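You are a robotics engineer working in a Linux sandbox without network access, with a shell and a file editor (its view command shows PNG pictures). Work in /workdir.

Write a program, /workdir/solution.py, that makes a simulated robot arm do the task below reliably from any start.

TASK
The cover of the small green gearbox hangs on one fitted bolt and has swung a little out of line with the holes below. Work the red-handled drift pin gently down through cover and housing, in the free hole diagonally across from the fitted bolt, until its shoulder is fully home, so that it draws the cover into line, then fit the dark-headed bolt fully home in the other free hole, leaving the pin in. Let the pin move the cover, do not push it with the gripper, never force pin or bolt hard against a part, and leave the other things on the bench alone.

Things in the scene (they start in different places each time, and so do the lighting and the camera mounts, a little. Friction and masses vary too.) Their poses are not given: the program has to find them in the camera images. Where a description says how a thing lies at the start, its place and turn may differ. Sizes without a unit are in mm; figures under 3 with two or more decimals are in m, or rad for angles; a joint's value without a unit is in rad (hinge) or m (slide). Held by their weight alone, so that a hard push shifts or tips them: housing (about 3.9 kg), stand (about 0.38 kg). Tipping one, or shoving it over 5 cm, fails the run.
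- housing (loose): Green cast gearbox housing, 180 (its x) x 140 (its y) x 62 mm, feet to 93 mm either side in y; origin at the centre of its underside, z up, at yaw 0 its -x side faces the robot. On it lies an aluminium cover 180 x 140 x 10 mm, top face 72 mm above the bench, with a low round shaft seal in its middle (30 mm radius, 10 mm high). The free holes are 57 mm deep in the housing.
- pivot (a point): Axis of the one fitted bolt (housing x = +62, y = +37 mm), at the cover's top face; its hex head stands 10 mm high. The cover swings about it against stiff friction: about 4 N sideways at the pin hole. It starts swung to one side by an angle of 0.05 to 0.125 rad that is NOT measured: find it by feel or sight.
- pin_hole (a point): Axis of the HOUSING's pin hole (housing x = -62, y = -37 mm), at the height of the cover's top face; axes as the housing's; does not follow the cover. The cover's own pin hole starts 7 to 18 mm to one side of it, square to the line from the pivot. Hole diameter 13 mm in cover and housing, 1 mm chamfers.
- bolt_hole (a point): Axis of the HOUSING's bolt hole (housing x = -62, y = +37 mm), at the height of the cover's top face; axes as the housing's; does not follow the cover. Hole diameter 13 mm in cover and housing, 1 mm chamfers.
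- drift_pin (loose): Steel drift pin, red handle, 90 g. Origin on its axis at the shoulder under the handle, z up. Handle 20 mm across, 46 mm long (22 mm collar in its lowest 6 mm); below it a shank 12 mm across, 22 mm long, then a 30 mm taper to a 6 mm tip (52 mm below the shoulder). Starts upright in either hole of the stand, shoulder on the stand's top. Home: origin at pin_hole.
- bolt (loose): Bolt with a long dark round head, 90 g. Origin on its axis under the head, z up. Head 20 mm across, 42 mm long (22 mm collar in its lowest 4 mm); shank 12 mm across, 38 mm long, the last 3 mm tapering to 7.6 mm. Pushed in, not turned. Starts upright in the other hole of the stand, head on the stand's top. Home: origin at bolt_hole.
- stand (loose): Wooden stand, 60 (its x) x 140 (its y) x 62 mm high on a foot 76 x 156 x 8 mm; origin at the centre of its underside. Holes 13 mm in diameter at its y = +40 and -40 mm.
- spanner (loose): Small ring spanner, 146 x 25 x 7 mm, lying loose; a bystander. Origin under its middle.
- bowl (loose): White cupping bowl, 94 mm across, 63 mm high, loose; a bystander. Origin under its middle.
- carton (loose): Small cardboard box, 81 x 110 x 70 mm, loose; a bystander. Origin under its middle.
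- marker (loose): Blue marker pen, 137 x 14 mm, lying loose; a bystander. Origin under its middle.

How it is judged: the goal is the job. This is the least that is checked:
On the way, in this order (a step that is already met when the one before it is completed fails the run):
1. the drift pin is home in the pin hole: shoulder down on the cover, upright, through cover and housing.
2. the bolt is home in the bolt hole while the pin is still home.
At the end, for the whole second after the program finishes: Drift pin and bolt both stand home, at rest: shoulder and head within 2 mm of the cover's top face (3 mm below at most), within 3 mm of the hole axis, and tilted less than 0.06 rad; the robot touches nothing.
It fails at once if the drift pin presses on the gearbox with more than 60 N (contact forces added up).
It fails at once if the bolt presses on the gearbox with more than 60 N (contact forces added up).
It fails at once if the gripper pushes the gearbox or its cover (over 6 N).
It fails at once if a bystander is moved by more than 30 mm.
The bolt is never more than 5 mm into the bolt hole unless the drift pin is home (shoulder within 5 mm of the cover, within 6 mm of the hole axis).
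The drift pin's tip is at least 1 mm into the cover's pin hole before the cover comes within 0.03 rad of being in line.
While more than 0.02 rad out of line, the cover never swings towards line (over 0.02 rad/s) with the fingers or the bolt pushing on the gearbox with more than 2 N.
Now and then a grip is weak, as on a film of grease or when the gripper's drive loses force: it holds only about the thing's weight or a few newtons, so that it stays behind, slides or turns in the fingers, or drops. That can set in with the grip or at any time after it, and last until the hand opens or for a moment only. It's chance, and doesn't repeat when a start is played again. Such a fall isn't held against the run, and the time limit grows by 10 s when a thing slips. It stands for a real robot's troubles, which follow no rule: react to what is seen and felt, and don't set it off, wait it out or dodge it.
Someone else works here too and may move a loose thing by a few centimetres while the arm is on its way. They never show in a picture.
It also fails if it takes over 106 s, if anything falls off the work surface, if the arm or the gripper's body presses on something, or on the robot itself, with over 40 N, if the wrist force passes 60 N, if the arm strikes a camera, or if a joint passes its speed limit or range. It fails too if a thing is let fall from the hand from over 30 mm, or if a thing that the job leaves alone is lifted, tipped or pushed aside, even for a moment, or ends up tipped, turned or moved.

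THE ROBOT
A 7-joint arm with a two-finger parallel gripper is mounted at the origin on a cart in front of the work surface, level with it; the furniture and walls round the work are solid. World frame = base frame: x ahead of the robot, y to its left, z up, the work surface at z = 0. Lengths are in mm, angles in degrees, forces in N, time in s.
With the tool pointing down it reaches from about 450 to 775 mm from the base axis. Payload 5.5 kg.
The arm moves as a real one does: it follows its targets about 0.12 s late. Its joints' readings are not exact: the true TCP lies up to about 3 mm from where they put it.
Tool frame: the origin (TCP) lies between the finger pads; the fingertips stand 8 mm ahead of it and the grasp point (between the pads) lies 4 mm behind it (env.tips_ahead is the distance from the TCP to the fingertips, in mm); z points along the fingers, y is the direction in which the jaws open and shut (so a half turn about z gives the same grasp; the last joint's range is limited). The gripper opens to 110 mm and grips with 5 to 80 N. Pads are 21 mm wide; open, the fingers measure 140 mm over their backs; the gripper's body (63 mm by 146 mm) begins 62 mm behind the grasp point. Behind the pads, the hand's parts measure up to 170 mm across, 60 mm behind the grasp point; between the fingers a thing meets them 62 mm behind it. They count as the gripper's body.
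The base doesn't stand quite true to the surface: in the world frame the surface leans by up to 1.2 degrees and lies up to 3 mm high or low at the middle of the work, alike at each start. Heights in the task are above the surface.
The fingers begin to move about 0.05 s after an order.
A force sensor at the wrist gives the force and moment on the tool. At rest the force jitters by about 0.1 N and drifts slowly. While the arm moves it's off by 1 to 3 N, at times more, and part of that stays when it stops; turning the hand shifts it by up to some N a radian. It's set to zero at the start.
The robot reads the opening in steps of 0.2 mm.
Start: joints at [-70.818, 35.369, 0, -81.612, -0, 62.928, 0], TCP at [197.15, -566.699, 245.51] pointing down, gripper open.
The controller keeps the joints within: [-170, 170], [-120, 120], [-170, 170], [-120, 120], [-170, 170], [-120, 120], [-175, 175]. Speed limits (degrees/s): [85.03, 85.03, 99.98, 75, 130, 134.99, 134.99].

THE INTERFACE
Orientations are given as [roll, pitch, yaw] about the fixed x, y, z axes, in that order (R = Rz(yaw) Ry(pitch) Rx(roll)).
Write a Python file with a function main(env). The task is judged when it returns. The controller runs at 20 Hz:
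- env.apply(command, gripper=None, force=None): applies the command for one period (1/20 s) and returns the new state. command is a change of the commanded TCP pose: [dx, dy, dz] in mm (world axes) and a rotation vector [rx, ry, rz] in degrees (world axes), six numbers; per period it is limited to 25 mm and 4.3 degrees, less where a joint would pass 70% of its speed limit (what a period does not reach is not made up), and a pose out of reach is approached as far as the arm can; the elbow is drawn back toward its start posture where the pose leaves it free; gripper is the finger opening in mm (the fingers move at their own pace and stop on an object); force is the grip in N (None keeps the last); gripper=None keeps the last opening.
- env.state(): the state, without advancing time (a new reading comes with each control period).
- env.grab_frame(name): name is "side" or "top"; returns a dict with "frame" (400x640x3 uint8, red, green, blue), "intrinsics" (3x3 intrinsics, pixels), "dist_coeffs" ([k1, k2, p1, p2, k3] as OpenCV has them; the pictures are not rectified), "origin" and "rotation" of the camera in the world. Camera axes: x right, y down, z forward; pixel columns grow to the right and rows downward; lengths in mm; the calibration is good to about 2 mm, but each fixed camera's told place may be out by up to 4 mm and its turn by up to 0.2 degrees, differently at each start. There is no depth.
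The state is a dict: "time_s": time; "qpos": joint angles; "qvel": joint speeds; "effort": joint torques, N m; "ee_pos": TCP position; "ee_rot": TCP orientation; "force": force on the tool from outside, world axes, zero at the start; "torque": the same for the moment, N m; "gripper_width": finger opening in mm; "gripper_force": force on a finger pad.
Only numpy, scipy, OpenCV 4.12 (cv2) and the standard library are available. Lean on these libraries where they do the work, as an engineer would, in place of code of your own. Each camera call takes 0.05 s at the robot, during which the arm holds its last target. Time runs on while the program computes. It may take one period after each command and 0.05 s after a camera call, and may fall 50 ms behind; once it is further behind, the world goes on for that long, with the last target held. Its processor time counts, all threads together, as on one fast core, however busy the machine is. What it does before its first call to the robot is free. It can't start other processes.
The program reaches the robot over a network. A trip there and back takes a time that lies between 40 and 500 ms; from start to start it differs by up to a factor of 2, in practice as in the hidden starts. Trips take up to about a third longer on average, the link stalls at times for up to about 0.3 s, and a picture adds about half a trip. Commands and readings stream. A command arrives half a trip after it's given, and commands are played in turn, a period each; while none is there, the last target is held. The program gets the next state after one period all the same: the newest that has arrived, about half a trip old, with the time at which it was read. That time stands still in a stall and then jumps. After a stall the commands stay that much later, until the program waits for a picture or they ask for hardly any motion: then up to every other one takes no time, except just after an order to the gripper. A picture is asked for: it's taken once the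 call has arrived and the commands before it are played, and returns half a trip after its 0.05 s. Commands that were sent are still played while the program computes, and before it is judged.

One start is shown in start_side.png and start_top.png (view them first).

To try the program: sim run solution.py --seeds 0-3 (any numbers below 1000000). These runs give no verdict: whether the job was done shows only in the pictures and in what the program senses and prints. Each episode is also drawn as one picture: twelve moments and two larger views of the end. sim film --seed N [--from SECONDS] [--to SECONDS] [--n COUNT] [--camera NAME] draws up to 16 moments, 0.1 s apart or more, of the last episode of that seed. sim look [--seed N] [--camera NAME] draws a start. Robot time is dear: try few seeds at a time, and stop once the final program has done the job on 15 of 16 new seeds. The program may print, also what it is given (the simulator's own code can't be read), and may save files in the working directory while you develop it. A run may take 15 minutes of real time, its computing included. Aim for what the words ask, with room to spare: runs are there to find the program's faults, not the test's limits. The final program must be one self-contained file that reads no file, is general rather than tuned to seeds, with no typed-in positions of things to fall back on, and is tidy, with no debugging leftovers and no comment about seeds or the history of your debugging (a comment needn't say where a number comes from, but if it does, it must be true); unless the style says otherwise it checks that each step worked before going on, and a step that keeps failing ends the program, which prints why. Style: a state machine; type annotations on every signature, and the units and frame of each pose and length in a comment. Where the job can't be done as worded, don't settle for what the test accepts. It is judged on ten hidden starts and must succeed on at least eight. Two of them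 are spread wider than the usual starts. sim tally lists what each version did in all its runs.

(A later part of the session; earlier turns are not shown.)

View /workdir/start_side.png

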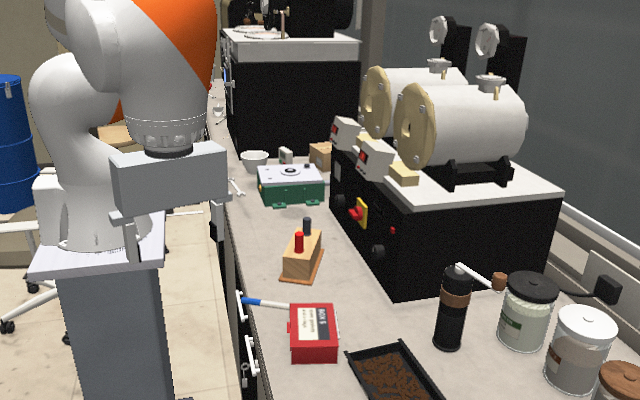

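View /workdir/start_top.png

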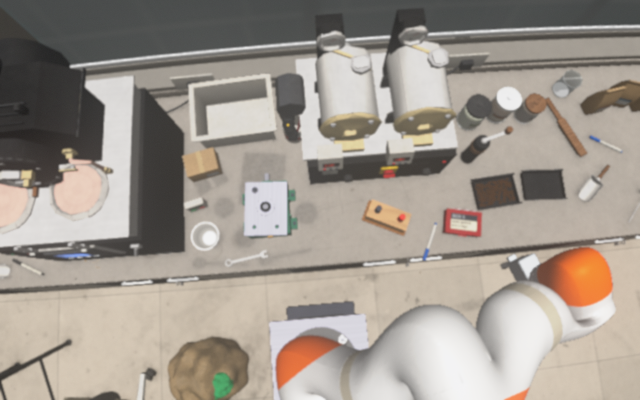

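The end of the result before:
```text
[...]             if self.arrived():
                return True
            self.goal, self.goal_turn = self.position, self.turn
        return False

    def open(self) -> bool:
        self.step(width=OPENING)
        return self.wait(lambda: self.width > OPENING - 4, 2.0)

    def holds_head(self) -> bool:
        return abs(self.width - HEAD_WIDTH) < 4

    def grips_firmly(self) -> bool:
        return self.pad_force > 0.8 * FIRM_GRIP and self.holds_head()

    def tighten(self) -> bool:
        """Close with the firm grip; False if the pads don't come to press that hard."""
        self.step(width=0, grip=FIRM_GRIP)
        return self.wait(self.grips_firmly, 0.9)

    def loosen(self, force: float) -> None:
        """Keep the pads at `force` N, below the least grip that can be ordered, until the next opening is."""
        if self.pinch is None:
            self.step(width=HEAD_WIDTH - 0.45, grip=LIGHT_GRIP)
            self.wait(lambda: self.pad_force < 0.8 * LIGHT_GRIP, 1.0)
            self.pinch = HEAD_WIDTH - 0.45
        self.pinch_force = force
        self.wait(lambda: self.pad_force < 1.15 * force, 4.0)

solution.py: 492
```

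```bash
cd /workdir && wc -l solution.py && sed -n 1,600p solution.py
```

```bash
cd /workdir && sed -n 600,1200p solution.py
```

```text
1275 solution.py
"""Draw a gearbox cover into line with a drift pin, then fit a bolt.

The gearbox and the stand are found by drawing their models over the camera pictures. Each piece
(pin, then bolt) is gripped by its head, measured in the hand with the side camera, and fed into
its hole under force control with a light grip, which slides before anything is pressed hard.
A failing grip is felt at the pads and renewed; a piece that has fallen is picked up by the end of
its head and let swing upright.

Units are mm, rad, N and s unless a comment says otherwise. Poses are in the bench frame: the
world frame, leant and raised so that the bench is its plane z = 0.
"""
from __future__ import annotations

from collections import Counter
from copy import copy
from dataclasses import dataclass
from enum import Enum, auto
from typing import Any, Callable

import cv2
import numpy as np
from scipy.spatial.transform import Rotation

Array = np.ndarray
Face = tuple[str, Array]  # name of a paint, and corners (mm, bench frame) of a convex patch
Drawing = tuple[list[Face], Array]  # faces from back to front, and a shift of the whole in px

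# ------------------------------------------------------------------------------------ geometry

BENCH_TURN = Rotation.from_rotvec([0.35, 0.7, 0.0], degrees=True)  # bench to world, by touch and sight
BENCH_ORIGIN = np.array([0.0, 0.0, 7.9])  # mm, world frame

COVER_TOP = 72.0  # mm above the bench
HOUSING_TOP = 62.0  # mm above the bench
STAND_TOP = 62.0  # mm above the bench
PIVOT = np.array([62.0, 37.0])  # mm, housing frame
PIN_HOLE = np.array([-62.0, -37.0])  # mm, housing frame
BOLT_HOLE = np.array([-62.0, 37.0])  # mm, housing frame
STAND_HOLES = np.array([[0.0, 40.0], [0.0, -40.0]])  # mm, stand frame
HEAD_WIDTH = 20.0  # mm, across the pin's handle and the bolt's head
UP = np.array([0.0, 0.0, 1.0])
RING = np.c_[np.cos(np.arange(12) * np.pi / 6), np.sin(np.arange(12) * np.pi / 6)]  # unit circle


@dataclass(frozen=True)
class Piece:
    """The pin or the bolt. Its origin is on its axis at the shoulder."""

    name: str
    colour: tuple[int, int, int]  # of the head, in a balanced picture
    head: float  # mm above the shoulder
    collar: float  # mm above the shoulder
    shank: float  # mm below the shoulder, where the taper begins
    length: float  # mm below the shoulder, the tip
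    tip_radius: float  # mm
    stands_from: float  # mm, depth of the tip from which a hole keeps it upright


PIN = Piece("drift pin", (115, 32, 32), 46.0, 6.0, 22.0, 52.0, 3.0, 24.0)
BOLT = Piece("bolt", (52, 54, 58), 42.0, 4.0, 35.0, 38.0, 3.8, 9.0)


def turn(angle: float) -> Array:
    """2-D rotation matrix for an angle in rad."""
    return np.array([[np.cos(angle), -np.sin(angle)], [np.sin(angle), np.cos(angle)]])


def place(pose: Array, points: Array) -> Array:
    """Points (mm, own frame) of a thing at `pose` [x mm, y mm, yaw rad], in the bench frame."""
    moved = np.array(points, float)
    moved[..., :2] = moved[..., :2] @ turn(pose[2]).T + pose[:2]
    return moved


def cover_pose(gearbox: Array) -> Array:
    """Cover [x, y, yaw] of a gearbox [x, y, yaw, swing] (mm and rad, bench frame)."""
    yaw = gearbox[2] + gearbox[3]
    return np.r_[place(gearbox, PIVOT) - turn(yaw) @ PIVOT, yaw]


def tilted(angle: float) -> Array:
    """Unit vector (bench frame) `angle` rad from upright towards +x."""
    return np.array([np.sin(angle), 0.0, np.cos(angle)])


def within(pose: Array, size: tuple[float, float], points: Array) -> Array:
    """Which points (mm, bench frame) lie over a rectangle of `size` mm centred in the frame `pose`."""
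    return (np.abs((points[..., :2] - pose[:2]) @ turn(pose[2])) < np.divide(size, 2)).all(-1)


def rectangle(pose: Array, size: tuple[float, float], centre: tuple[float, float] = (0.0, 0.0)) -> Array:
    """Outline (mm, bench frame) of a rectangle with size and centre in mm in the frame `pose`."""
    return place(pose, np.array([[-1, -1], [1, -1], [1, 1], [-1, 1]]) * size / 2 + centre)


def block(paint: str, outline: Array, low: float, high: float, eye: Array) -> list[Face]:
    """Faces of an upright block seen from `eye`; outline, heights and eye in mm, bench frame."""
    bottom, top = np.c_[outline, np.full(4, low)], np.c_[outline, np.full(4, high)]
    faces = []
    for i, j in ((0, 1), (1, 2), (2, 3), (3, 0)):
        along, sight = outline[j] - outline[i], eye[:2] - outline[i]
        if along[1] * sight[0] > along[0] * sight[1]:
            faces.append((f"{paint} {i}", np.array([bottom[i], bottom[j], top[j], top[i]])))
    return faces + [(f"{paint} top", top)]


def drum(paint: str, centre: Array, radius: float, low: float, high: float) -> list[Face]:
    """Faces of an upright cylinder; centre, radius and heights in mm, bench frame."""
    bottom, top = (np.c_[centre + radius * RING, np.full(len(RING), z)] for z in (low, high))
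    return [(f"{paint} side", np.vstack([bottom, top])), (f"{paint} top", top)]


def piece_faces(piece: Piece, shoulder: Array, axis: Array) -> list[Face]:
    """Faces of a piece with its shoulder at a point (mm, bench frame) and its head along `axis`."""
    across = np.cross(axis, (0.0, 1.0, 0.0) if abs(axis[1]) < 0.7 else (1.0, 0.0, 0.0))
    across /= np.linalg.norm(across)
    circle = RING @ np.array([across, np.cross(axis, across)])

    def rings(*profile: tuple[float, float]) -> Array:
        """Circles given as (height above the shoulder, radius) in mm."""
        return np.vstack([shoulder + height * axis + radius * circle for height, radius in profile])

    return [("steel", rings((-piece.length, piece.tip_radius), (-piece.shank, 6), (0, 6))),
            ("head", rings((0, 11), (piece.collar, 11))),
            ("head", rings((0, 10), (piece.head, 10)))]


# -------------------------------------------------------------------------------------- vision

PLAN_STEP = 3.0  # mm per cell of a plan
PLAN_X = np.arange(300.0, 830.0, PLAN_STEP)  # mm, bench frame: the arm's reach and a border
PLAN_Y = np.arange(-560.0, 560.0, PLAN_STEP)  # mm, bench frame
BENCH_GREY = 170.0  # pictures are balanced so that the bench has this grey
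LENS_BLUR = {"top": 0.85, "side": 0.4}  # px
NO_SHIFT = np.zeros(2)  # px


class View:
    """One white-balanced picture and its camera."""

    def __init__(self, name: str, frame: dict[str, Any], gains: Array | None) -> None:
        self.name = name
        self.intrinsics = np.array(frame["intrinsics"], float)  # px
        self.distortion = np.array(frame["dist_coeffs"], float)
        self.origin = BENCH_TURN.inv().apply(frame["origin"] - BENCH_ORIGIN)  # mm, bench frame
        self.axes = (BENCH_TURN.inv() * Rotation.from_euler("xyz", frame["rotation"], degrees=True)).as_matrix()
        self.image = frame["frame"].astype(np.float32)  # red, green, blue
        self.gains = self.white_balance() if gains is None else gains
        self.image *= self.gains

    def project(self, points: Array) -> Array:
        """Pixels of points in mm, bench frame."""
        local = (np.atleast_2d(points) - self.origin) @ self.axes
        return cv2.projectPoints(local, np.zeros(3), np.zeros(3), self.intrinsics, self.distortion)[0].reshape(-1, 2)

    def sample(self, points: Array) -> Array:
        """Colours seen at a 2-D array of points in mm, bench frame."""
        pixels = self.project(points.reshape(-1, 3)).reshape(*points.shape[:2], 2)
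        return cv2.remap(self.image, pixels.astype(np.float32), None, cv2.INTER_LINEAR)

    def plan(self, height: float) -> Array:
        """The picture laid on a plane `height` mm above the bench; rows PLAN_X, columns PLAN_Y."""
        x, y = np.meshgrid(PLAN_X, PLAN_Y, indexing="ij")
        return self.sample(np.dstack([x, y, np.full_like(x, height)]))

    def without_small_things(self) -> View:
        """A copy from which things as thin as the pieces are wiped."""
        wiped = copy(self)
        wiped.image = cv2.medianBlur(np.clip(self.image, 0, 255).astype(np.uint8), 21).astype(np.float32)
        return wiped

    def white_balance(self) -> Array:
        """Gains that turn the bench grey."""
        x, y = np.meshgrid(np.arange(400.0, 600.0, 10), np.arange(-400.0, 300.0, 10))  # mm, bench frame
        colours = self.sample(np.dstack([x, y, 0 * x])).reshape(-1, 3)
        lit = colours[colours.sum(1) > np.percentile(colours.sum(1), 30)]
        return (BENCH_GREY / np.median(lit, 0)).astype(np.float32)


def trust(error: Array) -> Array:
    """Cauchy weight of each pixel's colour error, so that clutter and occlusion count for little."""
    return 1 / (1 + (error ** 2).sum(-1) / 45.0 ** 2)


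def grow(mask: Array, radius: int) -> Array:
    """A mask widened by `radius` px."""
    disc = cv2.getStructuringElement(cv2.MORPH_ELLIPSE, (2 * radius + 1, 2 * radius + 1))
    return cv2.dilate(mask.astype(np.uint8), disc) > 0


class Overlay:
    """Draws a model over a window of one view and compares the two."""

    FINE = 5  # drawn pixels per picture pixel
    RANGE = 1.5  # balanced colour levels per drawn level

    def __init__(self, view: View, faces: list[Face], foreign: Callable[[Array], Array] | None = None,
                 backdrop: View | None = None, border: int = 9) -> None:
        """`foreign` masks other things in a picture; `backdrop` shows the place without the thing."""
        self.view = view
        pixels = view.project(np.vstack([corners for _, corners in faces])).astype(int)
        self.low = np.maximum(pixels.min(0) - border, 0)  # px
        high = np.minimum(pixels.max(0) + border + 1, view.image.shape[1::-1])  # px
        self.size = tuple(int(n) for n in high - self.low)  # px
        area = np.s_[self.low[1]:high[1], self.low[0]:high[0]]
        self.window = view.image[area]
        self.has_backdrop = backdrop is not None
        self.background = (backdrop or view).image[area]
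        self.own = ~foreign(self.background) if foreign else np.ones(self.window.shape[:2], bool)
        self.used = self.own
        self.paints: dict[str, int] = {}
        self.colours = np.zeros((1, 256, 4), np.uint8)

    def number(self, paint: str) -> int:
        return self.paints.setdefault(paint, len(self.paints) + 1)

    def set_colour(self, paint: str, colour: Array | tuple[int, int, int]) -> None:
        self.colours[0, self.number(paint)] = np.r_[np.clip(np.divide(colour, self.RANGE), 0, 255), 255]

    def labels(self, drawing: Drawing) -> Array:
        """Fine picture of paint numbers."""
        faces, shift = drawing
        pixels = self.view.project(np.vstack([corners for _, corners in faces])) + shift - self.low
        fixed = np.round(((pixels + 0.5) * self.FINE - 0.5) * 16).astype(np.int32)
        canvas = np.zeros((self.size[1] * self.FINE, self.size[0] * self.FINE), np.uint8)
        start = 0
        for paint, corners in faces:
            hull = cv2.convexHull(fixed[start:start + len(corners)])
            cv2.fillConvexPoly(canvas, hull, self.number(paint), shift=4)
            start += len(corners)
        return canvas

    def shrink(self, fine: Array) -> Array:
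        """A fine picture as the camera would see it."""
        small = cv2.resize(fine, self.size, interpolation=cv2.INTER_AREA).astype(np.float32)
        return cv2.GaussianBlur(small, (0, 0), LENS_BLUR[self.view.name])

    def learn(self, drawing: Drawing, margin: int) -> None:
        """Estimate the paints and, without a backdrop, the background from `margin` px outside."""
        labels = self.labels(drawing)
        shares = np.dstack([self.shrink(cv2.compare(labels, n, cv2.CMP_EQ)) for n in self.paints.values()]) / 255
        inside = shares.sum(-1)
        if not self.has_backdrop:
            near = grow(inside > 0.5, margin)
            outside = (~near * (self.own + 1e-4)).astype(np.float32)
            self.background = (cv2.GaussianBlur(self.window * outside[..., None], (0, 0), 2)
                               / (cv2.GaussianBlur(outside, (0, 0), 2)[..., None] + 1e-12))
            self.used = near & self.own
        design = shares[self.used]
        seen = (self.window - self.background * (1 - inside[..., None]))[self.used]
        weight = np.ones((len(seen), 1), np.float32)
        for _ in range(3):
            normal = design.T @ (weight * design) + 0.02 * np.eye(design.shape[1])
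            colours = np.linalg.solve(normal, design.T @ (weight * seen) + 0.02 * 128)
            weight = trust(design @ colours - seen)[:, None]
        for paint, colour in zip(self.paints, colours):
            self.set_colour(paint, colour)

    def error(self, drawing: Drawing, soften: float = 0.0) -> Array:
        """Drawn minus seen colour of each pixel in use, blurred by `soften` px."""
        drawn = self.shrink(cv2.LUT(cv2.merge([self.labels(drawing)] * 4), self.colours))
        error = self.RANGE * drawn[..., :3] + self.background * (1 - drawn[..., 3:] / 255) - self.window
        error[~self.used] = 0
        return (cv2.GaussianBlur(error, (0, 0), soften) if soften else error)[self.used]

    def misfit(self, drawing: Drawing) -> float:
        """Roughly, the number of pixels that the drawing does not explain."""
        return float((1 - trust(self.error(drawing))).sum())

    def gain(self, drawing: Drawing) -> float:
        """Roughly, how many more pixels the drawing explains than the bare background does."""
        return float((1 - trust(self.background - self.window))[self.used].sum()) - self.misfit(drawing)


def fit(draw: Callable[[Array, View], Drawing], start: Array, steps: Array, overlays: list[Overlay],
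        rounds: tuple[float, ...] = (2, 2, 1.5, 1, 1, 0, 0, 0)) -> tuple[Array, float]:
    """Robust Gauss-Newton fit of a drawing's parameters; also gives the share of pixels left unexplained.

    `steps` are changes that move the drawing about half a pixel, `rounds` the blurs in px.
    """
    params = np.array(start, float)
    for soften in rounds:
        normal, gradient = 50 * np.eye(len(params)), np.zeros(len(params))
        for overlay in overlays:
            def error(change: Array) -> Array:
                return overlay.error(draw(params + change, overlay.view), soften)

            overlay.learn(draw(params, overlay.view), 3 if soften else 2)
            now = error(0 * steps)
            slopes = np.stack([(error(step) - error(-step)).ravel() / 2 for step in np.diag(steps)], 1)
            weight = np.repeat(trust(now), 3)
            normal += slopes.T @ (slopes * weight[:, None])
            gradient += slopes.T @ (now.ravel() * weight)
        params -= steps * np.clip(1.4 * np.linalg.solve(normal, gradient), -4, 4)
    return params, max(o.misfit(draw(params, o.view)) / max(o.used.sum(), 1) for o in overlays)


def template_grid(half: int) -> Array:
    """Offsets (mm, bench axes) of the cells of a square template."""
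    steps = np.arange(-half, half + 1) * PLAN_STEP
    return np.dstack(np.meshgrid(steps, steps, indexing="ij"))


def best_match(plan: Array, shape: Array) -> tuple[float, Array]:
< truncated lines 306-334 >
...eps: Array  # changes of the pose (mm and rad) that move its picture about half a pixel

    def __init__(self) -> None:
        self.pose = np.zeros(len(self.steps))  # [x, y, yaw, ...] in mm and rad, bench frame
        self.shift = np.zeros(2)  # px, how far the side camera disagrees with the top one here
        self.leniency = 1.0  # grows with each false alarm that the thing has moved
        self.x_error = 0.0  # mm, the side camera's x of the thing minus the top camera's
        self.y_error = 0.0  # mm, the arm's y of the thing, found by touch, minus the top camera's

    def faces(self, pose: Array, eye: Array) -> list[Face]:
        """The model at `pose` seen from `eye` (mm and rad, bench frame), back to front."""
        raise NotImplementedError

    def foreign(self, window: Array) -> Array:
        """Mask of the pixels that can't belong to this thing."""
        raise NotImplementedError

    def spot(self, top: View) -> tuple[float, Array]:
        """Correlation and rough pose (mm and rad, bench frame) from a search of the whole bench."""
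        raise NotImplementedError

    def mouth(self, piece: Piece) -> Array:
        """Centre (mm, bench frame) of the opening of the piece's hole."""
        raise NotImplementedError

    def height_under(self, points: Array) -> Array:
        """How high (mm above the bench) the thing is under each point (mm, bench frame)."""
        raise NotImplementedError

    def locate(self, top: View, side: View | None = None) -> bool:
        """Find the thing; with a side view, also learn the cameras' disagreement."""
        score, rough = self.spot(top)
        if score < 0.55:
            return False
        count = len(rough)

        def draw(params: Array, view: View) -> Drawing:
            return self.faces(params[:count], view.origin), params[count:] if view is side else NO_SHIFT

        overlays = [Overlay(view, self.faces(rough, view.origin), self.foreign) for view in (top, side) if view]
        extra = 2 if side else 0
        params, misfit = fit(draw, np.r_[rough, np.zeros(extra)], np.r_[self.steps, [0.4] * extra], overlays)
        if misfit > 0.2:
            return False
        self.pose = params[:count]
        if side:
            self.shift = params[count:]
            centre = np.r_[self.pose[:2], self.top]
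            self.x_error = self.shift[0] / np.diff(side.project(np.array([centre, centre + (1, 0, 0)]))[:, 0])[0]
        return True

    def has_moved(self, side: View) -> bool:
        """Whether the side camera no longer shows the thing where it was found."""
        faces = self.faces(self.pose, side.origin)
        shift, misfit = fit(lambda params, _: (faces, params), self.shift, np.full(2, 0.4),
                            [Overlay(side, faces, self.foreign)], (2, 2, 1, 0, 0))
        return bool(np.linalg.norm(shift - self.shift) > 0.9 * self.leniency or misfit > 0.25 * self.leniency)

    def aim(self, piece: Piece) -> Array:
        """The mouth of the piece's hole (mm, bench frame), with the side camera's x and the arm's y."""
        return self.mouth(piece) + (self.x_error, self.y_error, 0)

    def head_colour(self, piece: Piece, top: View, proud: float = 0.0) -> Array:
        """Colour in the top view where the piece's head is if it stands `proud` mm above its hole."""
        return top.sample((self.mouth(piece) + (proud + piece.head - 6) * UP).reshape(1, 1, 3))[0, 0]


class Gearbox(Fixture):
    """Pose: the housing's [x, y, yaw] and the cover's swing."""

    name = "gearbox"
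    top = COVER_TOP
    steps = np.array([1.2, 1.2, 0.015, 0.015])

    def faces(self, pose: Array, eye: Array) -> list[Face]:
        cover = cover_pose(pose)
        near = np.sign((turn(-pose[2]) @ (eye[:2] - pose[:2]))[1])

        def feet(side: float) -> list[Face]:
            return [face for x in (-50, 50)
                    for face in block("green", rectangle(pose, (36, 23), (x, side * 81.5)), 0, 8, eye)
                    + drum("stud", place(pose, (x, side * 82)), 6, 8, 12)]

        faces = feet(-near) + block("green", rectangle(pose, (180, 140)), 0, HOUSING_TOP, eye) + feet(near)
        faces += block("cover", rectangle(cover, (180, 140)), HOUSING_TOP, COVER_TOP, eye)
        for hole in (PIN_HOLE, BOLT_HOLE):
            faces += drum("hole", place(cover, hole), 5.5, COVER_TOP, COVER_TOP)[1:]
        faces += drum("pivot", place(cover, PIVOT), 8, COVER_TOP, COVER_TOP + 10)
        for paint, radius, low, high in (("boss", 30, 0, 6), ("seal", 16.5, 6, 9), ("shaft", 9, 9, 10)):
            faces += drum(paint, cover[:2], radius, COVER_TOP + low, COVER_TOP + high)
        return faces

    def foreign(self, window: Array) -> Array:
        dark = (window.max(-1) < 75) & (window[..., 1] - window[..., 0] < 12)
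        black = cv2.morphologyEx(dark.astype(np.uint8), cv2.MORPH_OPEN, np.ones((4, 4)))
        return grow(black, 2) | grow(window[..., 0] - window[..., 2] > 35, 1)

    def spot(self, top: View) -> tuple[float, Array]:
        """The dark ring of the seal gives the place, the pivot's head and the two holes the turn."""
        radius = np.linalg.norm(template_grid(14), axis=-1)
        score, centre = best_match(top.plan(COVER_TOP + 9).mean(-1), (radius < 9) | (radius > 16.5))
        yaws = np.radians(np.arange(-180, 180))
        marks = np.array([np.r_[PIVOT, COVER_TOP + 8], np.r_[PIN_HOLE, COVER_TOP], np.r_[BOLT_HOLE, COVER_TOP]])
        points = np.vstack([marks] + [marks + np.r_[15 * way, 0] for way in RING[::3]])
        grey = top.sample(np.array([place(np.r_[centre, yaw], points) for yaw in yaws])).mean(-1).reshape(-1, 5, 3)
        contrast = np.clip(np.median(grey[:, 1:], 1) - grey[:, 0], 0, 60)
        return score, np.r_[centre, yaws[contrast.sum(1).argmax()], 0.0]

    def mouth(self, piece: Piece) -> Array:
        return np.r_[place(cover_pose(self.pose), PIN_HOLE if piece is PIN else BOLT_HOLE), self.top]

    def height_under(self, points: Array) -> Array:
        cover = cover_pose(self.pose)
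        raised = [np.linalg.norm(points[..., :2] - place(cover, centre), axis=-1) < radius
                  for centre, radius in (((0, 0), 32), (PIVOT, 12))]
        return np.select([raised[0] | raised[1], within(cover, (186, 146), points),
                          within(self.pose, (186, 146), points), within(self.pose, (142, 192), points)],
                         [COVER_TOP + 10, COVER_TOP, HOUSING_TOP, 12], 0)


class Stand(Fixture):
    """Pose: [x, y, yaw]."""

    name = "stand"
    top = STAND_TOP
    steps = np.array([1.2, 1.2, 0.015])

    def __init__(self) -> None:
        super().__init__()
        self.holes = {PIN: STAND_HOLES[0], BOLT: STAND_HOLES[1]}  # mm, stand frame
        self.holding = {PIN, BOLT}

    def faces(self, pose: Array, eye: Array) -> list[Face]:
        faces = block("foot", rectangle(pose, (76, 156)), 0, 8, eye)
        faces += block("wood", rectangle(pose, (60, 140)), 8, STAND_TOP, eye)
        centres = {piece: place(pose, self.holes[piece]) for piece in self.holding}
        for piece in sorted(centres, key=lambda p: -np.linalg.norm(centres[p] - eye[:2])):
            faces += drum(piece.name, centres[piece], 10, STAND_TOP, STAND_TOP + 44)
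        return faces

    def foreign(self, window: Array) -> Array:
        return grow(window[..., 1] - window[..., 0] > 15, 1)

    def spot(self, top: View) -> tuple[float, Array]:
        """Matches the yellow top face, at the half turn of yaws nearest the last known one."""
        plan = top.plan(STAND_TOP)
        yellow = np.clip(plan[..., 1] - plan[..., 2], 0, 40)
        matches = []
        for yaw in self.pose[2] + np.radians(np.arange(-90, 90, 6)):
            local = np.abs(template_grid(30) @ turn(yaw))
            wood = (local < (30, 70)).all(-1) & (np.linalg.norm(local - STAND_HOLES[0], axis=-1) > 10)
            score, centre = best_match(yellow, wood)
            matches.append((score, np.r_[centre, yaw]))
        return max(matches, key=lambda match: match[0])

    def mouth(self, piece: Piece) -> Array:
        return np.r_[place(self.pose, self.holes[piece]), self.top]

    def height_under(self, points: Array) -> Array:
        return np.select([within(self.pose, (66, 146), points), within(self.pose, (82, 162), points)], [STAND_TOP, 8], 0)

    def sort_holes(self, top: View) -> bool:
        """Tell which hole has the pin and which the bolt; False unless just one head is red."""
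        red = {piece: bool(is_red(self.head_colour(piece, top))) for piece in (PIN, BOLT)}
        if red[BOLT]:
            self.holes = {PIN: self.holes[BOLT], BOLT: self.holes[PIN]}
        return red[PIN] != red[BOLT]


STEEL = (105, 105, 105)  # colour of a shank in a balanced picture


def measure_held(piece: Piece, side: View, backdrop: View, shift: Array, pads: Array,
                 lean: float, slid: float) -> tuple[float, float] | None:
    """How far (mm) the piece has slid up between the pads and its tilt (rad towards +x), if it is seen.

    `pads` (mm, bench frame) is the point of its axis between the pads, `lean` (rad) that of the hand,
    `slid` (mm) is the slide known so far, and `shift` (px) corrects the camera.
    """
    def draw(params: Array, _: View) -> Drawing:
        """For [mm of slide, rad of tilt]."""
        axis = tilted(params[1])
        faces = piece_faces(piece, pads + (params[0] - GRIP_HEIGHT) * axis, axis)
        return [(paint, np.maximum(corners, (-np.inf, -np.inf, COVER_TOP))) for paint, corners in faces], shift

    reach = [("", pads + np.array([[-60, 0, -GRIP_HEIGHT - piece.length - 35], [60, 0, 5]]))]
    overlay = Overlay(side, reach, near_red, backdrop, 3)
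    fingers = np.array([pads + a * tilted(-lean) + b * tilted(np.pi / 2 - lean) + (0, c, 0)
                        for a in (-10, 60) for b in (-15, 15) for c in (25, -25)])
    overlay.used = overlay.own & (overlay.shrink(overlay.labels(([("steel", fingers)], shift)) * 255) < 60)
    overlay.set_colour("steel", STEEL)
    overlay.set_colour("head", piece.colour)
    slides = np.arange(12, GRIP_HEIGHT - piece.head - 7, -6)  # mm: any lower and it is out of the pads
    guesses = [np.array([slide, tilt]) for slide in slides for tilt in np.linspace(-0.56, 0.56, 17)]
    start = min(guesses, key=lambda guess: overlay.misfit(draw(guess, side)) + np.abs(guess - (slid, 0)) @ (0.3, 10))
    params, _ = fit(draw, start, np.array([1.5, 0.02]), [overlay], (1, 0, 0, 0))
    gain = overlay.gain(draw(params, side))
    return (float(params[0]), float(params[1])) if gain > 8 else None


def measure_standing(piece: Piece, side: View, backdrop: View, shift: Array, mouth: Array) -> float | None:
    """How many mm the shoulder stands above the hole at `mouth` (mm, bench frame), if it is seen there."""
    def draw(params: Array, _: View) -> Drawing:
        """For [mm along x, mm above the hole]."""
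        centre, shoulder = mouth[:2] + (params[0], 0), mouth[2] + params[1]
        return (drum("steel", centre, 6, mouth[2], max(shoulder, mouth[2]))[:1]
                + drum("head", centre, 11, shoulder, shoulder + piece.collar)[:1]
                + drum("head", centre, 10, shoulder, shoulder + piece.head)), shift

    overlay = Overlay(side, draw(np.array([0, 42]), side)[0], near_red, backdrop, 5)
    overlay.set_colour("steel side", STEEL)
    overlay.set_colour("head side", piece.colour)
    overlay.set_colour("head top", np.multiply(piece.colour, 1.6))
    guesses = [np.array([off, proud]) for off in range(-6, 7, 2) for proud in range(0, 43, 3)]
    start = min(guesses, key=lambda guess: overlay.misfit(draw(guess, side)))
    params, _ = fit(draw, start, np.array([1.0, 1.2]), [overlay], (0, 0, 0))
    gain = overlay.gain(draw(params, side))
    return max(float(params[1]), 0.0) if gain > 15 else None


def find_lying(piece: Piece, top: View, side: View, before: View, shift: Array, lane: tuple[float, float],
               height_under: Callable[[Array], Array]) -> tuple[Array, float] | None:
    """Middle of the head (mm, bench frame) and heading of the tip (rad) of a piece lying on its side.

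    `before` is a top view from before it fell, `shift` (px) corrects the side camera, `lane` is the
    range of y (mm, bench frame) to search, and `height_under` gives the height (mm) of what it may lie on.
    """
    radius = HEAD_WIDTH / 2 + 1  # mm, of the collar it lies on
    plan = top.plan(radius)
    new = is_head(piece, plan) & ~is_head(piece, before.plan(radius)) & (PLAN_Y > lane[0]) & (PLAN_Y < lane[1])
    new = cv2.morphologyEx(new.astype(np.uint8), cv2.MORPH_OPEN, np.ones((3, 3)))
    _, _, stats, centroids = cv2.connectedComponentsWithStats(new)
    backdrops = {view: view.without_small_things() for view in (top, side)}
    finds = []
    for blob in 1 + np.argsort(-stats[1:, cv2.CC_STAT_AREA])[:4]:
        low = np.r_[(PLAN_X[0], PLAN_Y[0]) + PLAN_STEP * centroids[blob, ::-1], radius]
        on_ray = [low + (top.origin - low) * rest / (top.origin[2] - radius) for rest in (COVER_TOP, STAND_TOP, 0)]
        middle = next(point for point in on_ray if height_under(point) > point[2] - radius - 1)

        def draw(params: Array, view: View) -> Drawing:
            """For [x mm, y mm, heading rad]."""
            axis = -np.r_[turn(params[2])[:, 0], 0]
            faces = piece_faces(piece, np.r_[params[:2], middle[2]] - piece.head / 2 * axis, axis)
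            return faces, shift if view is side else NO_SHIFT

        around = drum("", middle[:2], 80, middle[2] - radius, middle[2] + radius)
        overlays = [Overlay(view, around, None, backdrops[view], 2) for view in (top, side)]
        for overlay, steel, light in zip(overlays, (225, 190), (1.7, 1.3)):  # both look at its lit side
            overlay.set_colour("steel", (steel, steel, steel))
            overlay.set_colour("head", np.multiply(piece.colour, light))
        guesses = [np.r_[middle[:2], heading] for heading in np.radians(np.arange(0, 360, 15))]
        rough = min(guesses, key=lambda guess: overlays[0].misfit(draw(guess, top)))
        ways = []
        for flip in (0, np.pi):
            params, _ = fit(draw, rough + (0, 0, flip), np.array([1.2, 1.2, 0.04]), overlays[:1], (1, 1, 0, 0))
            shank = 0.0  # pixels that the shank explains: it tells which way the tip points
            for overlay in overlays:
                faces, moved = draw(params, overlay.view)
                overlay.learn((faces, moved), 2)
                shank += overlay.misfit((faces[1:], moved)) - overlay.misfit((faces, moved))
            ways.append((shank, overlays[0].gain(draw(params, top)), params))
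        _, gain, params = max(ways, key=lambda way: way[0] + way[1])
        finds.append((gain, np.r_[params[:2], middle[2]], float(params[2])))
    best = max(finds, key=lambda find: find[0], default=None)
    return best[1:] if best and best[0] > 45 else None


# ----------------------------------------------------------------------------------------- arm
```

```text
# ----------------------------------------------------------------------------------------- arm

PERIOD = 0.05  # s
DELAY = 0.4  # s, about from an order to the reading that shows it done
WRIST_LENGTH = 275.5  # mm from the TCP to the centre of the wrist
WRIST_NEAREST = 416.0  # mm from the base axis: the elbow's range keeps the wrist outside this
MACHINE_X = 585.0  # mm, bench frame: the front of the fixed machine at the back of the bench, where y < 0
GRIP_HEIGHT = 24.0  # mm from a piece's shoulder up to the TCP
OPENING = 44.0  # mm between the pads, to pass over a head
WIDTH_CHANGE = 1.3  # mm of opening: the pads have met the collar or left the head
LEAST_GRIP = 5.0  # N, the least that can be ordered
LIGHT_GRIP = 14.0  # N, lets a piece slide well before it presses too hard
SWING_GRIPS = (2.0, 1.3)  # N, bear a piece's weight but let it swing: from level, then from half way
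FIRM_GRIP = 50.0  # N, for carrying a piece and for dragging the cover with the pin


def hand_turn(lean: float, yaw: float = 0.0) -> Rotation:
    """The hand pointing down, its jaws `yaw` rad from the y axis, its wrist leant `lean` rad towards -x."""
    return Rotation.from_euler("y", -lean) * Rotation.from_euler("xyz", [np.pi, 0, np.pi + yaw])


def reach_room(tcp: Array) -> float:
    """How many mm the wrist can be set back along x from over a TCP position (mm, bench frame)."""
    return float(tcp[0] - np.sqrt(max(WRIST_NEAREST ** 2 - tcp[1] ** 2, 0)))


def choose_lean(start: Array, end: Array) -> float:
    """Lean (rad) that keeps the wrist off the machine and within reach between two points (mm, bench frame)."""
    path = np.linspace(start, end, 9)
    room = min(reach_room(point) for point in path)  # mm
    needed = 1.8 * (path[:, 0].max() + 60 - MACHINE_X)  # mm: the flange, halfway up to the wrist, needs 60 mm
    setback = min(room, max(needed, room - 40), 70)  # mm, with reach to spare in case a thing is moved
    return float(np.arcsin(setback / WRIST_LENGTH))


def hand_outline(tcp: Array, attitude: Rotation) -> Array:
    """Points (mm, bench frame) on the open fingertips and on the underside of the hand's body."""
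    tips = [(x, side * y, 8) for x in (-11, 0, 11) for y in (OPENING / 2, OPENING / 2 + 15) for side in (-1, 1)]
    body = [(x, y, -64) for x in np.linspace(-32, 32, 5) for y in np.linspace(-85, 85, 11)]
    return tcp + attitude.apply(tips + body)


class Arm:
    """The robot, in the bench frame."""

    def __init__(self, env: Any) -> None:
        self.env = env
        self.gains: dict[str, Array] = {}
        self.zero = np.zeros(6)  # N and N m, the wrist sensor's reading without contact
        self.pinch: float | None = None  # mm, the opening while it is steered to give `pinch_force`
        self.pinch_force = 0.0  # N
        self.read(env.state())
        self.goal, self.goal_turn = self.position, self.turn  # commanded TCP pose: mm, bench frame

    def read(self, state: dict[str, Any]) -> None:
        to_bench = BENCH_TURN.inv()
        self.time = state["time_s"]
        self.position = to_bench.apply(state["ee_pos"] - BENCH_ORIGIN)  # mm, bench frame
        self.turn = to_bench * Rotation.from_euler("xyz", state["ee_rot"], degrees=True)
        self.wrench = to_bench.apply([state["force"], state["torque"]]).ravel() - self.zero  # N, N m
        self.force = self.wrench[:3]  # N, bench axes
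        self.width = state["gripper_width"]  # mm
        self.pad_force = state["gripper_force"]  # N
        self.at_rest = np.abs(state["qvel"]).max() < 0.4  # degrees/s

    def look(self, name: str) -> View:
        view = View(name, self.env.grab_frame(name), self.gains.get(name))
        self.gains[name] = view.gains
        return view

    def step(self, goal: Array | None = None, goal_turn: Rotation | None = None,
             width: float | None = None, grip: float | None = None) -> None:
        """One period towards a TCP pose (mm, bench frame), an opening (mm) and a grip (N)."""
        goal = self.goal if goal is None else goal
        goal_turn = self.goal_turn if goal_turn is None else goal_turn
        change = BENCH_TURN.apply([goal - self.goal, (goal_turn * self.goal_turn.inv()).as_rotvec(degrees=True)])
        self.goal, self.goal_turn = goal, goal_turn
        if width is not None:
            self.pinch = None
        read_at = self.time
        self.read(self.env.apply(change.ravel(), gripper=width if self.pinch is None else self.pinch, force=grip))
        if self.pinch is not None and self.time > read_at:
            excess = self.pad_force - self.pinch_force  # N; the pads yield about 25 N/mm
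            self.pinch += min(0.003 * excess, 0.012)
            if excess < -0.08 * self.pinch_force:  # a turning head can settle deeper between the pads
                self.pinch = min(self.pinch, HEAD_WIDTH - 0.28)

    def wait(self, done: Callable[[], bool], seconds: float) -> bool:
        """Hold still until `done`, for at most `seconds`."""
        for _ in range(round(seconds / PERIOD)):
            if done():
                return True
            self.step()
        return done()

    def feel(self, periods: int) -> Array:
        """Mean force (N) and moment (N m) in bench axes while holding still."""
        total = np.zeros(6)
        for _ in range(periods):
            self.step()
            total += self.wrench
        return total / periods

    def tare(self) -> None:
        self.zero = self.zero + self.feel(4)
        self.step()

    def glide(self, goal: Array, goal_turn: Rotation | None = None, speed: float = 300.0,
              stop: Callable[[], bool] | None = None) -> bool:
        """Send a smooth straight move to a pose (mm, bench frame; mm/s at most); False if `stop` cut it short."""
        start, start_turn = self.goal, self.goal_turn  # mm, bench frame
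        swing = ((start_turn if goal_turn is None else goal_turn) * start_turn.inv()).as_rotvec()  # rad
        distance = np.linalg.norm(goal - start)  # mm
        seconds = max(1.5 * distance / speed, np.sqrt(6 * distance / 1200), 1.2 * np.linalg.norm(swing))
        for share in np.linspace(0, 1, int(seconds / PERIOD) + 2)[1:]:
            eased = share * share * (3 - 2 * share)
            self.step(start + eased * (goal - start), Rotation.from_rotvec(eased * swing) * start_turn)
            if stop and stop():
                return False
        return True

    def arrived(self) -> bool:
        return bool(np.linalg.norm(self.goal - self.position) < 0.35
                    and (self.goal_turn * self.turn.inv()).magnitude() < 0.004)

    def move(self, goal: Array, goal_turn: Rotation | None = None, speed: float = 300.0) -> bool:
        """Go to a pose (mm, bench frame) in free space, making up what the controller left out."""
        goal_turn = self.goal_turn if goal_turn is None else goal_turn
        for _ in range(3):
            self.glide(goal, goal_turn, speed)
            sent = self.time
            self.wait(lambda: self.arrived() or (self.at_rest and self.time > sent + 1.2), 3.0)
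            if self.arrived():
                return True
            self.goal, self.goal_turn = self.position, self.turn
        return False

    def open(self) -> bool:
        self.step(width=OPENING)
        return self.wait(lambda: self.width > OPENING - 4, 2.0)

    def holds_head(self) -> bool:
        return abs(self.width - HEAD_WIDTH) < 4

    def grips_firmly(self) -> bool:
        return self.pad_force > 0.8 * FIRM_GRIP and self.holds_head()

    def tighten(self) -> bool:
        """Close with the firm grip; False if the pads don't come to press that hard."""
        self.step(width=0, grip=FIRM_GRIP)
        return self.wait(self.grips_firmly, 0.9)

    def loosen(self, force: float) -> None:
        """Keep the pads at `force` N, below the least grip that can be ordered, until the next opening is."""
        if self.pinch is None:
            self.step(width=HEAD_WIDTH - 0.45, grip=LIGHT_GRIP)
            self.wait(lambda: self.pad_force < 0.8 * LIGHT_GRIP, 1.0)
            self.pinch = HEAD_WIDTH - 0.45
        self.pinch_force = force
        self.wait(lambda: self.pad_force < 1.15 * force, 4.0)

    def give_way(self) -> Array:
        """This period's sideways step (mm, bench axes) along the sideways force."""
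        push = np.linalg.norm(self.force[:2])
        speed = np.clip(0.45 * (push - 0.9), 0, 3)  # mm/s
        return np.r_[self.force[:2] / max(push, 1e-9) * speed * PERIOD, 0]

    def lower(self, height: float, speed: float, limit: float, settle: bool = True) -> bool:
        """Lower the TCP to `height` (mm, bench frame) at `speed` mm/s, giving way sideways.

        Stops short and returns False at `limit` N of resistance or if the opening changes.
        Without `settle` it returns as soon as the last step is sent.
        """
        width = self.width  # mm
        for _ in range(int((abs(self.goal[2] - height) / speed * 3 + 2) / PERIOD)):
            if self.force[2] > limit or abs(self.width - width) > WIDTH_CHANGE:
                break
            if self.position[2] < height + 0.3 + 0.1 * speed or (not settle and self.goal[2] < height + 1e-6):
                return True
            load = max(self.force[2] / limit, np.linalg.norm(self.force[:2]) / 12)
            pace = speed * np.clip(1.4 - 1.3 * load, 0.2, 1)
            lowest = max(height, self.position[2] - 0.4 - speed * DELAY)  # bounds the overshoot in a stall
            drop = np.clip(self.goal[2] - lowest, 0, pace * PERIOD)
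            self.step(self.goal + self.give_way() - drop * UP)
        self.step(np.r_[self.goal[:2], max(self.goal[2], self.position[2])])
        return False

    def ease(self, lift: float) -> None:
        """Rise by `lift` mm and let the sideways force die down."""
        self.step(self.goal + lift * UP)
        for _ in range(7):
            self.step(self.goal + self.give_way())


# --------------------------------------------------------------------------------------- the job

CARRY_HEIGHT = 135.0  # mm above the bench, of a carried tip: well over the heads in the stand
SHOW_HEIGHT = 165.0  # mm above the bench, of a tip shown to the side camera clear of the clutter
CLEAR_HEIGHT = 165.0  # mm above the bench, of the TCP of the empty hand on its way
LOWEST_TCP = COVER_TOP + GRIP_HEIGHT - 5  # mm above the bench: keeps the fingertips off the cover
COVER_THICKNESS = COVER_TOP - HOUSING_TOP  # mm
HOVER = 4.0  # mm from a tip down to the mouth of its hole
DRAG_DEPTH = 7.0  # mm, of the pin's tip in the cover while it swings it
SEAT_TOLERANCE = 2.5  # mm, between the expected and the felt depth of a seated piece
TRIES = 8  # entries of one state for one piece before the job is given up
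PARK = np.array([330.0, -450.0, 230.0])  # mm, bench frame: a TCP position that hides none of the work
END_GRIP = 3.0  # mm from the end of a lying piece's head to the middle of the pads
SWING_LEFT = 0.35  # rad, about how far from upright a piece stops swinging
# mm, bench axes: where to try for a hole, relative to where it is expected
SEARCH = np.array([[0, 0], [0, 4.5], [0, -4.5], [4.5, 0], [-4.5, 0], [4.5, 5], [-4.5, -5], [4.5, -5], [-4.5, 5],
                   [0, 9], [0, -9]])


class State(Enum):
    SURVEY = auto()
    REACH = auto()
    GRASP = auto()
    LIFT = auto()
    CARRY = auto()
    ENTER = auto()
    DRAW = auto()
    REGRIP = auto()
    SEAT = auto()
    WITHDRAW = auto()
    RELEASE = auto()
    VERIFY = auto()
    FIND = auto()
    PICK_UP = auto()
    UPRIGHT = auto()
    DONE = auto()


class JobFailed(Exception):
    """The job can't go on, for the reason given."""


def note(text: str) -> None:
    print(f"         {text}")


class Job:
    """The state machine. Each state's method does one step, checks it, and names the next state."""

    def __init__(self, env: Any) -> None:
        self.arm = Arm(env)
        self.gearbox, self.stand = Gearbox(), Stand()
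        self.piece = PIN
        self.source: Fixture = self.stand  # where the piece is to be gripped
        self.proud = 0.0  # mm, of the piece's shoulder above its hole before it is gripped
        self.lean = 0.0  # rad, of the wrist towards the base
        self.y_doubt = 7.0  # mm, how far off the middle of the jaws a piece may stand
        self.hold = np.zeros(3)  # mm, bench axes: from the held tip to the TCP
        self.turned = False  # the piece is no longer as upright as it was gripped
        self.lying: tuple[Array, float] | None = None  # a fallen piece: head (mm, bench frame), heading (rad)
        self.seated = False  # the shoulder was felt to come down on the cover
        self.empty_scene: View | None = None  # side view with the arm away from the work
        self.first_top: View | None = None  # top view before anything could fall
        self.empty_hole: View | None = None  # side view of the gearbox before the piece goes in
        self.entries: Counter[tuple[Piece, State]] = Counter()

    def run(self) -> None:
        state = State.SURVEY
        while state is not State.DONE:
            self.entries[self.piece, state] += 1
            if self.entries[self.piece, state] > TRIES:
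                raise JobFailed(f"step {state.name} keeps failing for the {self.piece.name}")
            print(f"{self.arm.time:5.1f} s  {self.piece.name}: {state.name}")
            state = getattr(self, state.name.lower())()

    # Helpers

    def go(self, goal: Array, goal_turn: Rotation | None = None, speed: float = 300.0) -> None:
        """Move the TCP to a pose (mm, bench frame) in free space, at `speed` mm/s at most."""
        if not self.arm.move(goal, goal_turn, speed):
            raise JobFailed(f"the arm can't reach {goal.round()} mm")

    def rise(self, speed: float = 300.0) -> None:
        """Send the TCP straight up, at `speed` mm/s at most, to where it can cross the bench."""
        height = CARRY_HEIGHT + self.hold[2] if self.arm.holds_head() else CLEAR_HEIGHT  # mm, bench frame
        if self.arm.goal[2] < height:
            self.arm.glide(np.r_[self.arm.goal[:2], height], speed=speed)

    def grip_point(self) -> Array:
        """TCP position (mm, bench frame) for gripping the piece where it stands."""
        halfway = self.source.x_error / 2  # the two cameras are trusted alike
        return self.source.aim(self.piece) + (-halfway, 0, self.proud + GRIP_HEIGHT)

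    def depth(self) -> float:
        """How many mm the tip is below the cover's top face, unless the piece has slid in the pads."""
        return COVER_TOP + self.hold[2] - self.arm.position[2]

    def feed(self, depth: float, speed: float, limit: float, settle: bool = True) -> bool:
        """Lower the tip to `depth` mm at `speed` mm/s; False if it is stopped by `limit` N or slips."""
        height = max(COVER_TOP + self.hold[2] - depth, LOWEST_TCP)  # mm, bench frame
        return self.arm.holds_head() and self.arm.lower(height, speed, limit, settle)

    def height_under(self, points: Array) -> Array:
        """Height (mm above the bench) of the known things under each point (mm, bench frame)."""
        other, fixture = (BOLT, self.stand) if self.piece is PIN else (PIN, self.gearbox)
        on_other = np.linalg.norm(points[..., :2] - fixture.mouth(other)[:2], axis=-1) < HEAD_WIDTH
        on_machine = (points[..., 0] > MACHINE_X) & (points[..., 1] < 0)
        return np.select([on_machine, on_other], [np.inf, fixture.top + other.head],
                         np.maximum(self.gearbox.height_under(points), self.stand.height_under(points)))

    def inspect(self, side: View, backdrop: View) -> float | None:
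        """Update how far the piece hangs from the hand and give its tilt (rad towards +x), if it is seen."""
        pads = self.arm.goal - (self.hold[0] + self.gearbox.x_error, self.gearbox.y_error, 0)  # mm, bench frame
        slid = GRIP_HEIGHT + self.piece.length - self.hold[2]  # mm
        seen = measure_held(self.piece, side, backdrop, self.gearbox.shift, pads, self.lean, slid)
        if seen is None:
            return None
        slide, tilt = seen
        if abs(slide - slid) > 3.5:
            note(f"it has slid {slid - slide:.0f} mm down in the fingers")
            self.hold[2] += slid - slide
        return tilt

    def seen_proud(self, side: View) -> float | None:
        """How many mm the piece's shoulder stands above its hole in the gearbox, if it is seen there."""
        return measure_standing(self.piece, side, self.empty_hole, self.gearbox.shift, self.gearbox.mouth(self.piece))

    def look_again(self, fixture: Fixture) -> None:
        """Step aside from under the top camera and find a fixture anew."""
        before = fixture.pose[:2]  # mm, bench frame
        self.rise()
        aside = -300.0 if fixture is self.gearbox else 280.0  # mm along y
        for extra in (1.0, 1.3):
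            x = WRIST_NEAREST + 15 + WRIST_LENGTH * np.sin(self.lean)
            self.go(np.array([x, fixture.pose[1] + extra * aside, self.arm.goal[2]]))
            if fixture.locate(self.arm.look("top")):
                moved = np.linalg.norm(fixture.pose[:2] - before)  # mm
                note(f"the {fixture.name} has moved {moved:.0f} mm")
                if moved < 2:
                    fixture.leniency *= 1.4
                return
        raise JobFailed(f"the {fixture.name} can't be found")

    def drag(self, goal: Array, radial: Array) -> bool:
        """Swing the cover with the pin's tip until the TCP is over `goal` (mm, bench frame).

        Gives way along the unit vector `radial`, in which the cover can't move. False if the grip fails.
        """
        arm = self.arm
        if self.depth() > DRAG_DEPTH + 1:
            arm.glide(np.r_[arm.goal[:2], COVER_TOP + self.hold[2] - DRAG_DEPTH], speed=20.0)
            arm.feel(8)
        sound = arm.tighten()
        way = np.r_[goal[:2] - arm.goal[:2], 0]  # mm, bench axes
        count = int(np.linalg.norm(way) / (10.0 * PERIOD)) + 1  # at 10 mm/s
        for period in range(count + 5):
            sound = sound and (arm.grips_firmly() or period >= count)
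            if not sound or np.linalg.norm(arm.force) > 11:
                break
            arm.step(arm.goal + way / count * (period < count) + radial * (arm.give_way() @ radial))
        arm.step(grip=LIGHT_GRIP)
        return sound

    # States

    def survey(self) -> State:
        """Find the gearbox and the stand, and which piece is which."""
        top, side = self.arm.look("top"), self.arm.look("side")
        self.first_top, self.empty_scene = top, side
        found = self.gearbox.locate(top, side) and self.stand.locate(top, side) and self.stand.sort_holes(top)
        return State.REACH if found else State.SURVEY

    def reach(self) -> State:
        """Bring the open hand just above the piece and check that it is still there."""
        arm = self.arm
        arm.step(width=OPENING, grip=LIGHT_GRIP)
        self.lean = choose_lean(self.source.mouth(self.piece), self.gearbox.mouth(self.piece))
        above = self.grip_point() + (self.piece.head - GRIP_HEIGHT + 17) * UP  # mm, bench frame
        if np.linalg.norm(above[:2] - arm.goal[:2]) > 10:
            self.rise()
            arm.glide(np.r_[above[:2], max(CLEAR_HEIGHT, above[2])], hand_turn(self.lean))
        self.go(above, hand_turn(self.lean))
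        if self.source.has_moved(arm.look("side")):
            self.look_again(self.source)
            return State.REACH
        arm.tare()
        landed = not arm.lower(self.grip_point()[2], 30.0, 4.0)
        if landed or self.source.has_moved(arm.look("side")):
            arm.glide(above)
            self.look_again(self.source)
            return State.REACH
        return State.GRASP

    def grasp(self) -> State:
        """Centre the hand on the head by the first pad's touch, and close."""
        arm = self.arm
        width = HEAD_WIDTH + 2 * self.y_doubt  # mm
        arm.step(width=width, grip=LIGHT_GRIP)
        arm.tare()
        while arm.pad_force < 0.05 and width > HEAD_WIDTH - 2:
            width -= 0.5
            arm.step(width=width)
        arm.wait(lambda: arm.pad_force >= 0.05, 0.6)
        off_centre = (arm.width - HEAD_WIDTH) / 2  # mm
        if off_centre > 0.7 and arm.pad_force >= 0.05:
            wrench = arm.feel(4)
            off_centre *= np.sign(wrench[1] + wrench[3] / 0.18)  # the pads are 0.18 m below the sensor
            arm.glide(arm.goal + (0, off_centre, 0), speed=15.0)
            self.source.y_error += off_centre
        arm.feel(2)
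        arm.tighten()
        if not arm.holds_head():
            return State.FIND
        self.y_doubt = 3.5
        arm.feel(3)
        if not arm.grips_firmly():
            note("the grip is weak")
            arm.open()
            return State.GRASP
        self.hold = arm.goal - self.source.aim(self.piece) + (self.piece.length - self.proud) * UP
        if self.source is self.gearbox:
            arm.step(grip=LIGHT_GRIP)
            on_housing = self.piece is PIN and self.depth() < COVER_THICKNESS + 4
            return State.DRAW if on_housing else State.SEAT
        if self.piece is PIN:
            self.gearbox.y_error = self.stand.y_error
        return State.LIFT

    def lift(self) -> State:
        """Draw the piece straight up out of the stand; set it back if the grip fails."""
        arm = self.arm
        start = arm.goal  # mm, bench frame
        if arm.glide(start + (self.piece.length + 8) * UP, speed=110.0, stop=lambda: not arm.grips_firmly()):
            self.rise()
            self.stand.holding.discard(self.piece)
            return State.CARRY
        note("the grip is weak")
        arm.step(grip=LIGHT_GRIP)
        arm.wait(arm.arrived, 1.0)
        if arm.holds_head():
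            arm.tare()
            arm.lower(start[2] + 2, 20.0, 5.0)
            if arm.holds_head() and arm.position[2] < start[2] + 28:
                arm.open()
                return State.REACH
        return State.FIND

    def carry(self) -> State:
        """Take the piece over the gearbox, measure how it sits in the hand, and bring its tip to the hole."""
        arm = self.arm
        arm.step(grip=FIRM_GRIP)
        show = np.r_[self.gearbox.aim(self.piece)[:2], SHOW_HEIGHT] + self.hold  # mm, bench frame
        if not arm.glide(show, hand_turn(self.lean), 380.0, stop=lambda: not arm.holds_head()):
            return State.FIND
        self.go(show)
        self.empty_hole = arm.look("side")
        tilt = self.inspect(self.empty_hole, self.empty_scene)
        if not arm.holds_head():
            return State.FIND
        if tilt is None:
            return State.CARRY
        if self.turned or abs(tilt) > 0.12:
            note("it has turned in the fingers")
            self.turned = abs(tilt) > 0.08
            self.lean += tilt
            self.go(arm.goal, hand_turn(self.lean))
            if self.turned:
                return State.CARRY
        else:
            self.hold[0] += 0.45 * self.hold[2] * tilt  # sight and the known grip are trusted about alike
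        arm.step(grip=LIGHT_GRIP)
        self.go(self.gearbox.aim(self.piece) + self.hold + HOVER * UP, speed=150.0)
        return State.ENTER

    def enter(self) -> State:
        """Feel for the mouth of the cover's hole and put the tip in."""
        arm = self.arm
        for offset in SEARCH:
            self.go(np.r_[(self.gearbox.aim(self.piece) + self.hold)[:2] + offset, arm.goal[2]])
            side = arm.look("side")
            if self.gearbox.has_moved(side):
                break
            if self.piece is PIN:  # the dark bolt doesn't stand out from the clutter down here
                self.inspect(side, self.empty_hole)
            if self.depth() < 0:
                arm.tare()
            if not arm.holds_head():
                return State.FIND
            entered = self.feed(DRAG_DEPTH, 5.0, 4.5)
            if entered or self.depth() > 3.5:
                if not entered and self.piece is PIN:  # it has slid, and its tip stands on the housing
                    self.hold[2] = arm.position[2] - HOUSING_TOP
                return State.DRAW if self.piece is PIN else State.SEAT
            arm.glide(arm.goal + (max(self.depth(), 0) + HOVER) * UP)
        self.look_again(self.gearbox)
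        return State.CARRY

    def draw(self) -> State:
        """Bring the pin's tip, and the cover with it, over the housing's hole and put it in."""
        arm, pose = self.arm, self.gearbox.pose
        if self.hold[2] > GRIP_HEIGHT + PIN.length + 10:  # too little of the handle is between the pads
            return State.REGRIP
        hole = place(pose, PIN_HOLE)  # mm, bench frame
        radial = np.r_[(hole - place(pose, PIVOT)) / np.linalg.norm(PIN_HOLE - PIVOT), 0]
        along = -np.sign(pose[3]) * np.cross(UP, radial)  # unit vector in which the cover is to go
        centre = self.gearbox.aim(PIN) + self.hold + np.r_[hole - self.gearbox.mouth(PIN)[:2], 0]  # mm, bench frame
        for further, aside in ((0, 0), (4, 0), (-4, 0), (0, 3), (0, -3), (8, 0)):  # mm
            if not self.drag(centre + further * along + aside * radial, radial):
                return State.REGRIP if arm.holds_head() else State.FIND
            entered = self.feed(COVER_THICKNESS + 4, 5.0, 6.0)
            if entered or self.depth() > COVER_THICKNESS + 3:
                return State.SEAT
        return State.WITHDRAW

    def regrip(self) -> State:
        """Stand the pin's tip on the housing and renew the grip there."""
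        arm = self.arm
        arm.step(grip=LEAST_GRIP)
        arm.ease(0)
        arm.lower(HOUSING_TOP + GRIP_HEIGHT + PIN.length - 1, 10.0, 20.0)  # the pads slide back into place
        arm.feel(3)
        arm.ease(0.4)
        if not arm.tighten():
            for width in (HEAD_WIDTH + 4,) * 3 + (0,):  # too brief for the pin to topple
                arm.step(width=width, grip=LIGHT_GRIP)
            arm.feel(10)
        if not arm.holds_head():
            return State.FIND
        self.hold[2] = arm.goal[2] - HOUSING_TOP
        return State.DRAW

    def seat(self) -> State:
        """Work the piece down until its shoulder is felt to land."""
        arm, length = self.arm, self.piece.length
        width = arm.width  # mm
        self.seated = False
        stopped_at = 0.0  # mm of depth
        for _ in range(4):
            free = (self.feed(COVER_THICKNESS + 3, 5.0, 12.0, settle=False)
                    and self.feed(length - SEAT_TOLERANCE, 11.0, 14.0, settle=False)
                    and self.feed(length + SEAT_TOLERANCE + 1, 2.2, 8.0))
            if free or abs(arm.width - width) > WIDTH_CHANGE or not arm.holds_head():
                break
            if self.depth() > length - SEAT_TOLERANCE:
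                note(f"its shoulder is felt to land with the tip {self.depth():.1f} of {length:.0f} mm down")
                self.seated = True
                break
            if stopped_at > self.piece.stands_from and self.depth() < stopped_at + 1.5:
                break
            stopped_at = self.depth()
            arm.ease(1.2)
        if not arm.holds_head():
            return State.FIND
        slid = 10.0 * (abs(arm.width - width) > WIDTH_CHANGE)  # mm, about from the pads to the collar
        self.proud = max(length - self.depth() + slid, 0)
        return State.RELEASE if length - self.proud > self.piece.stands_from else State.WITHDRAW

    def withdraw(self) -> State:
        """Take the piece out of the gearbox for a new try."""
        self.arm.ease(1)
        self.arm.glide(self.arm.goal + (self.depth() + HOVER) * UP, speed=30.0)
        self.arm.tighten()
        self.look_again(self.gearbox)
        return State.CARRY

    def release(self) -> State:
        """Take the load off, open, and rise clear of the head."""
        arm = self.arm
        arm.ease(0.3)
        self.gearbox.pose[3] = 0.0
        if self.seated:
            self.gearbox.y_error = arm.goal[1] - self.gearbox.mouth(self.piece)[1]
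        if not arm.open():
            return State.RELEASE
        self.go(np.r_[arm.goal[:2], CLEAR_HEIGHT + self.proud], speed=200.0)
        return State.VERIFY

    def verify(self) -> State:
        """Check by sight that the piece stands home; if that is in doubt, grip it and seat it again."""
        proud = self.seen_proud(self.arm.look("side"))
        if proud is None and self.piece is PIN:
            return State.FIND
        if proud is not None:  # the bolt can be hidden behind the pin; then the felt depth stands
            note(f"its shoulder is seen {proud:.1f} mm above the cover")
            self.proud = proud
        if self.proud > 4.0 or not self.seated:
            self.source = self.gearbox
            return State.REACH
        if self.piece is BOLT:
            return State.DONE
        self.piece, self.source, self.proud = BOLT, self.stand, 0.0
        return State.REACH

    def find(self) -> State:
        """The hand has lost the piece: see whether it stands in a hole or lies somewhere."""
        arm = self.arm
        arm.open()
        self.rise()
        self.go(PARK, hand_turn(0), 380.0)
        top, side = arm.look("top"), arm.look("side")
        for fixture in (self.stand, self.gearbox):
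            fixture.locate(top)
        self.proud, self.turned = 0.0, False
        if is_head(self.piece, self.stand.head_colour(self.piece, top)):
            self.stand.holding.add(self.piece)
            self.source = self.stand
            return State.REACH
```

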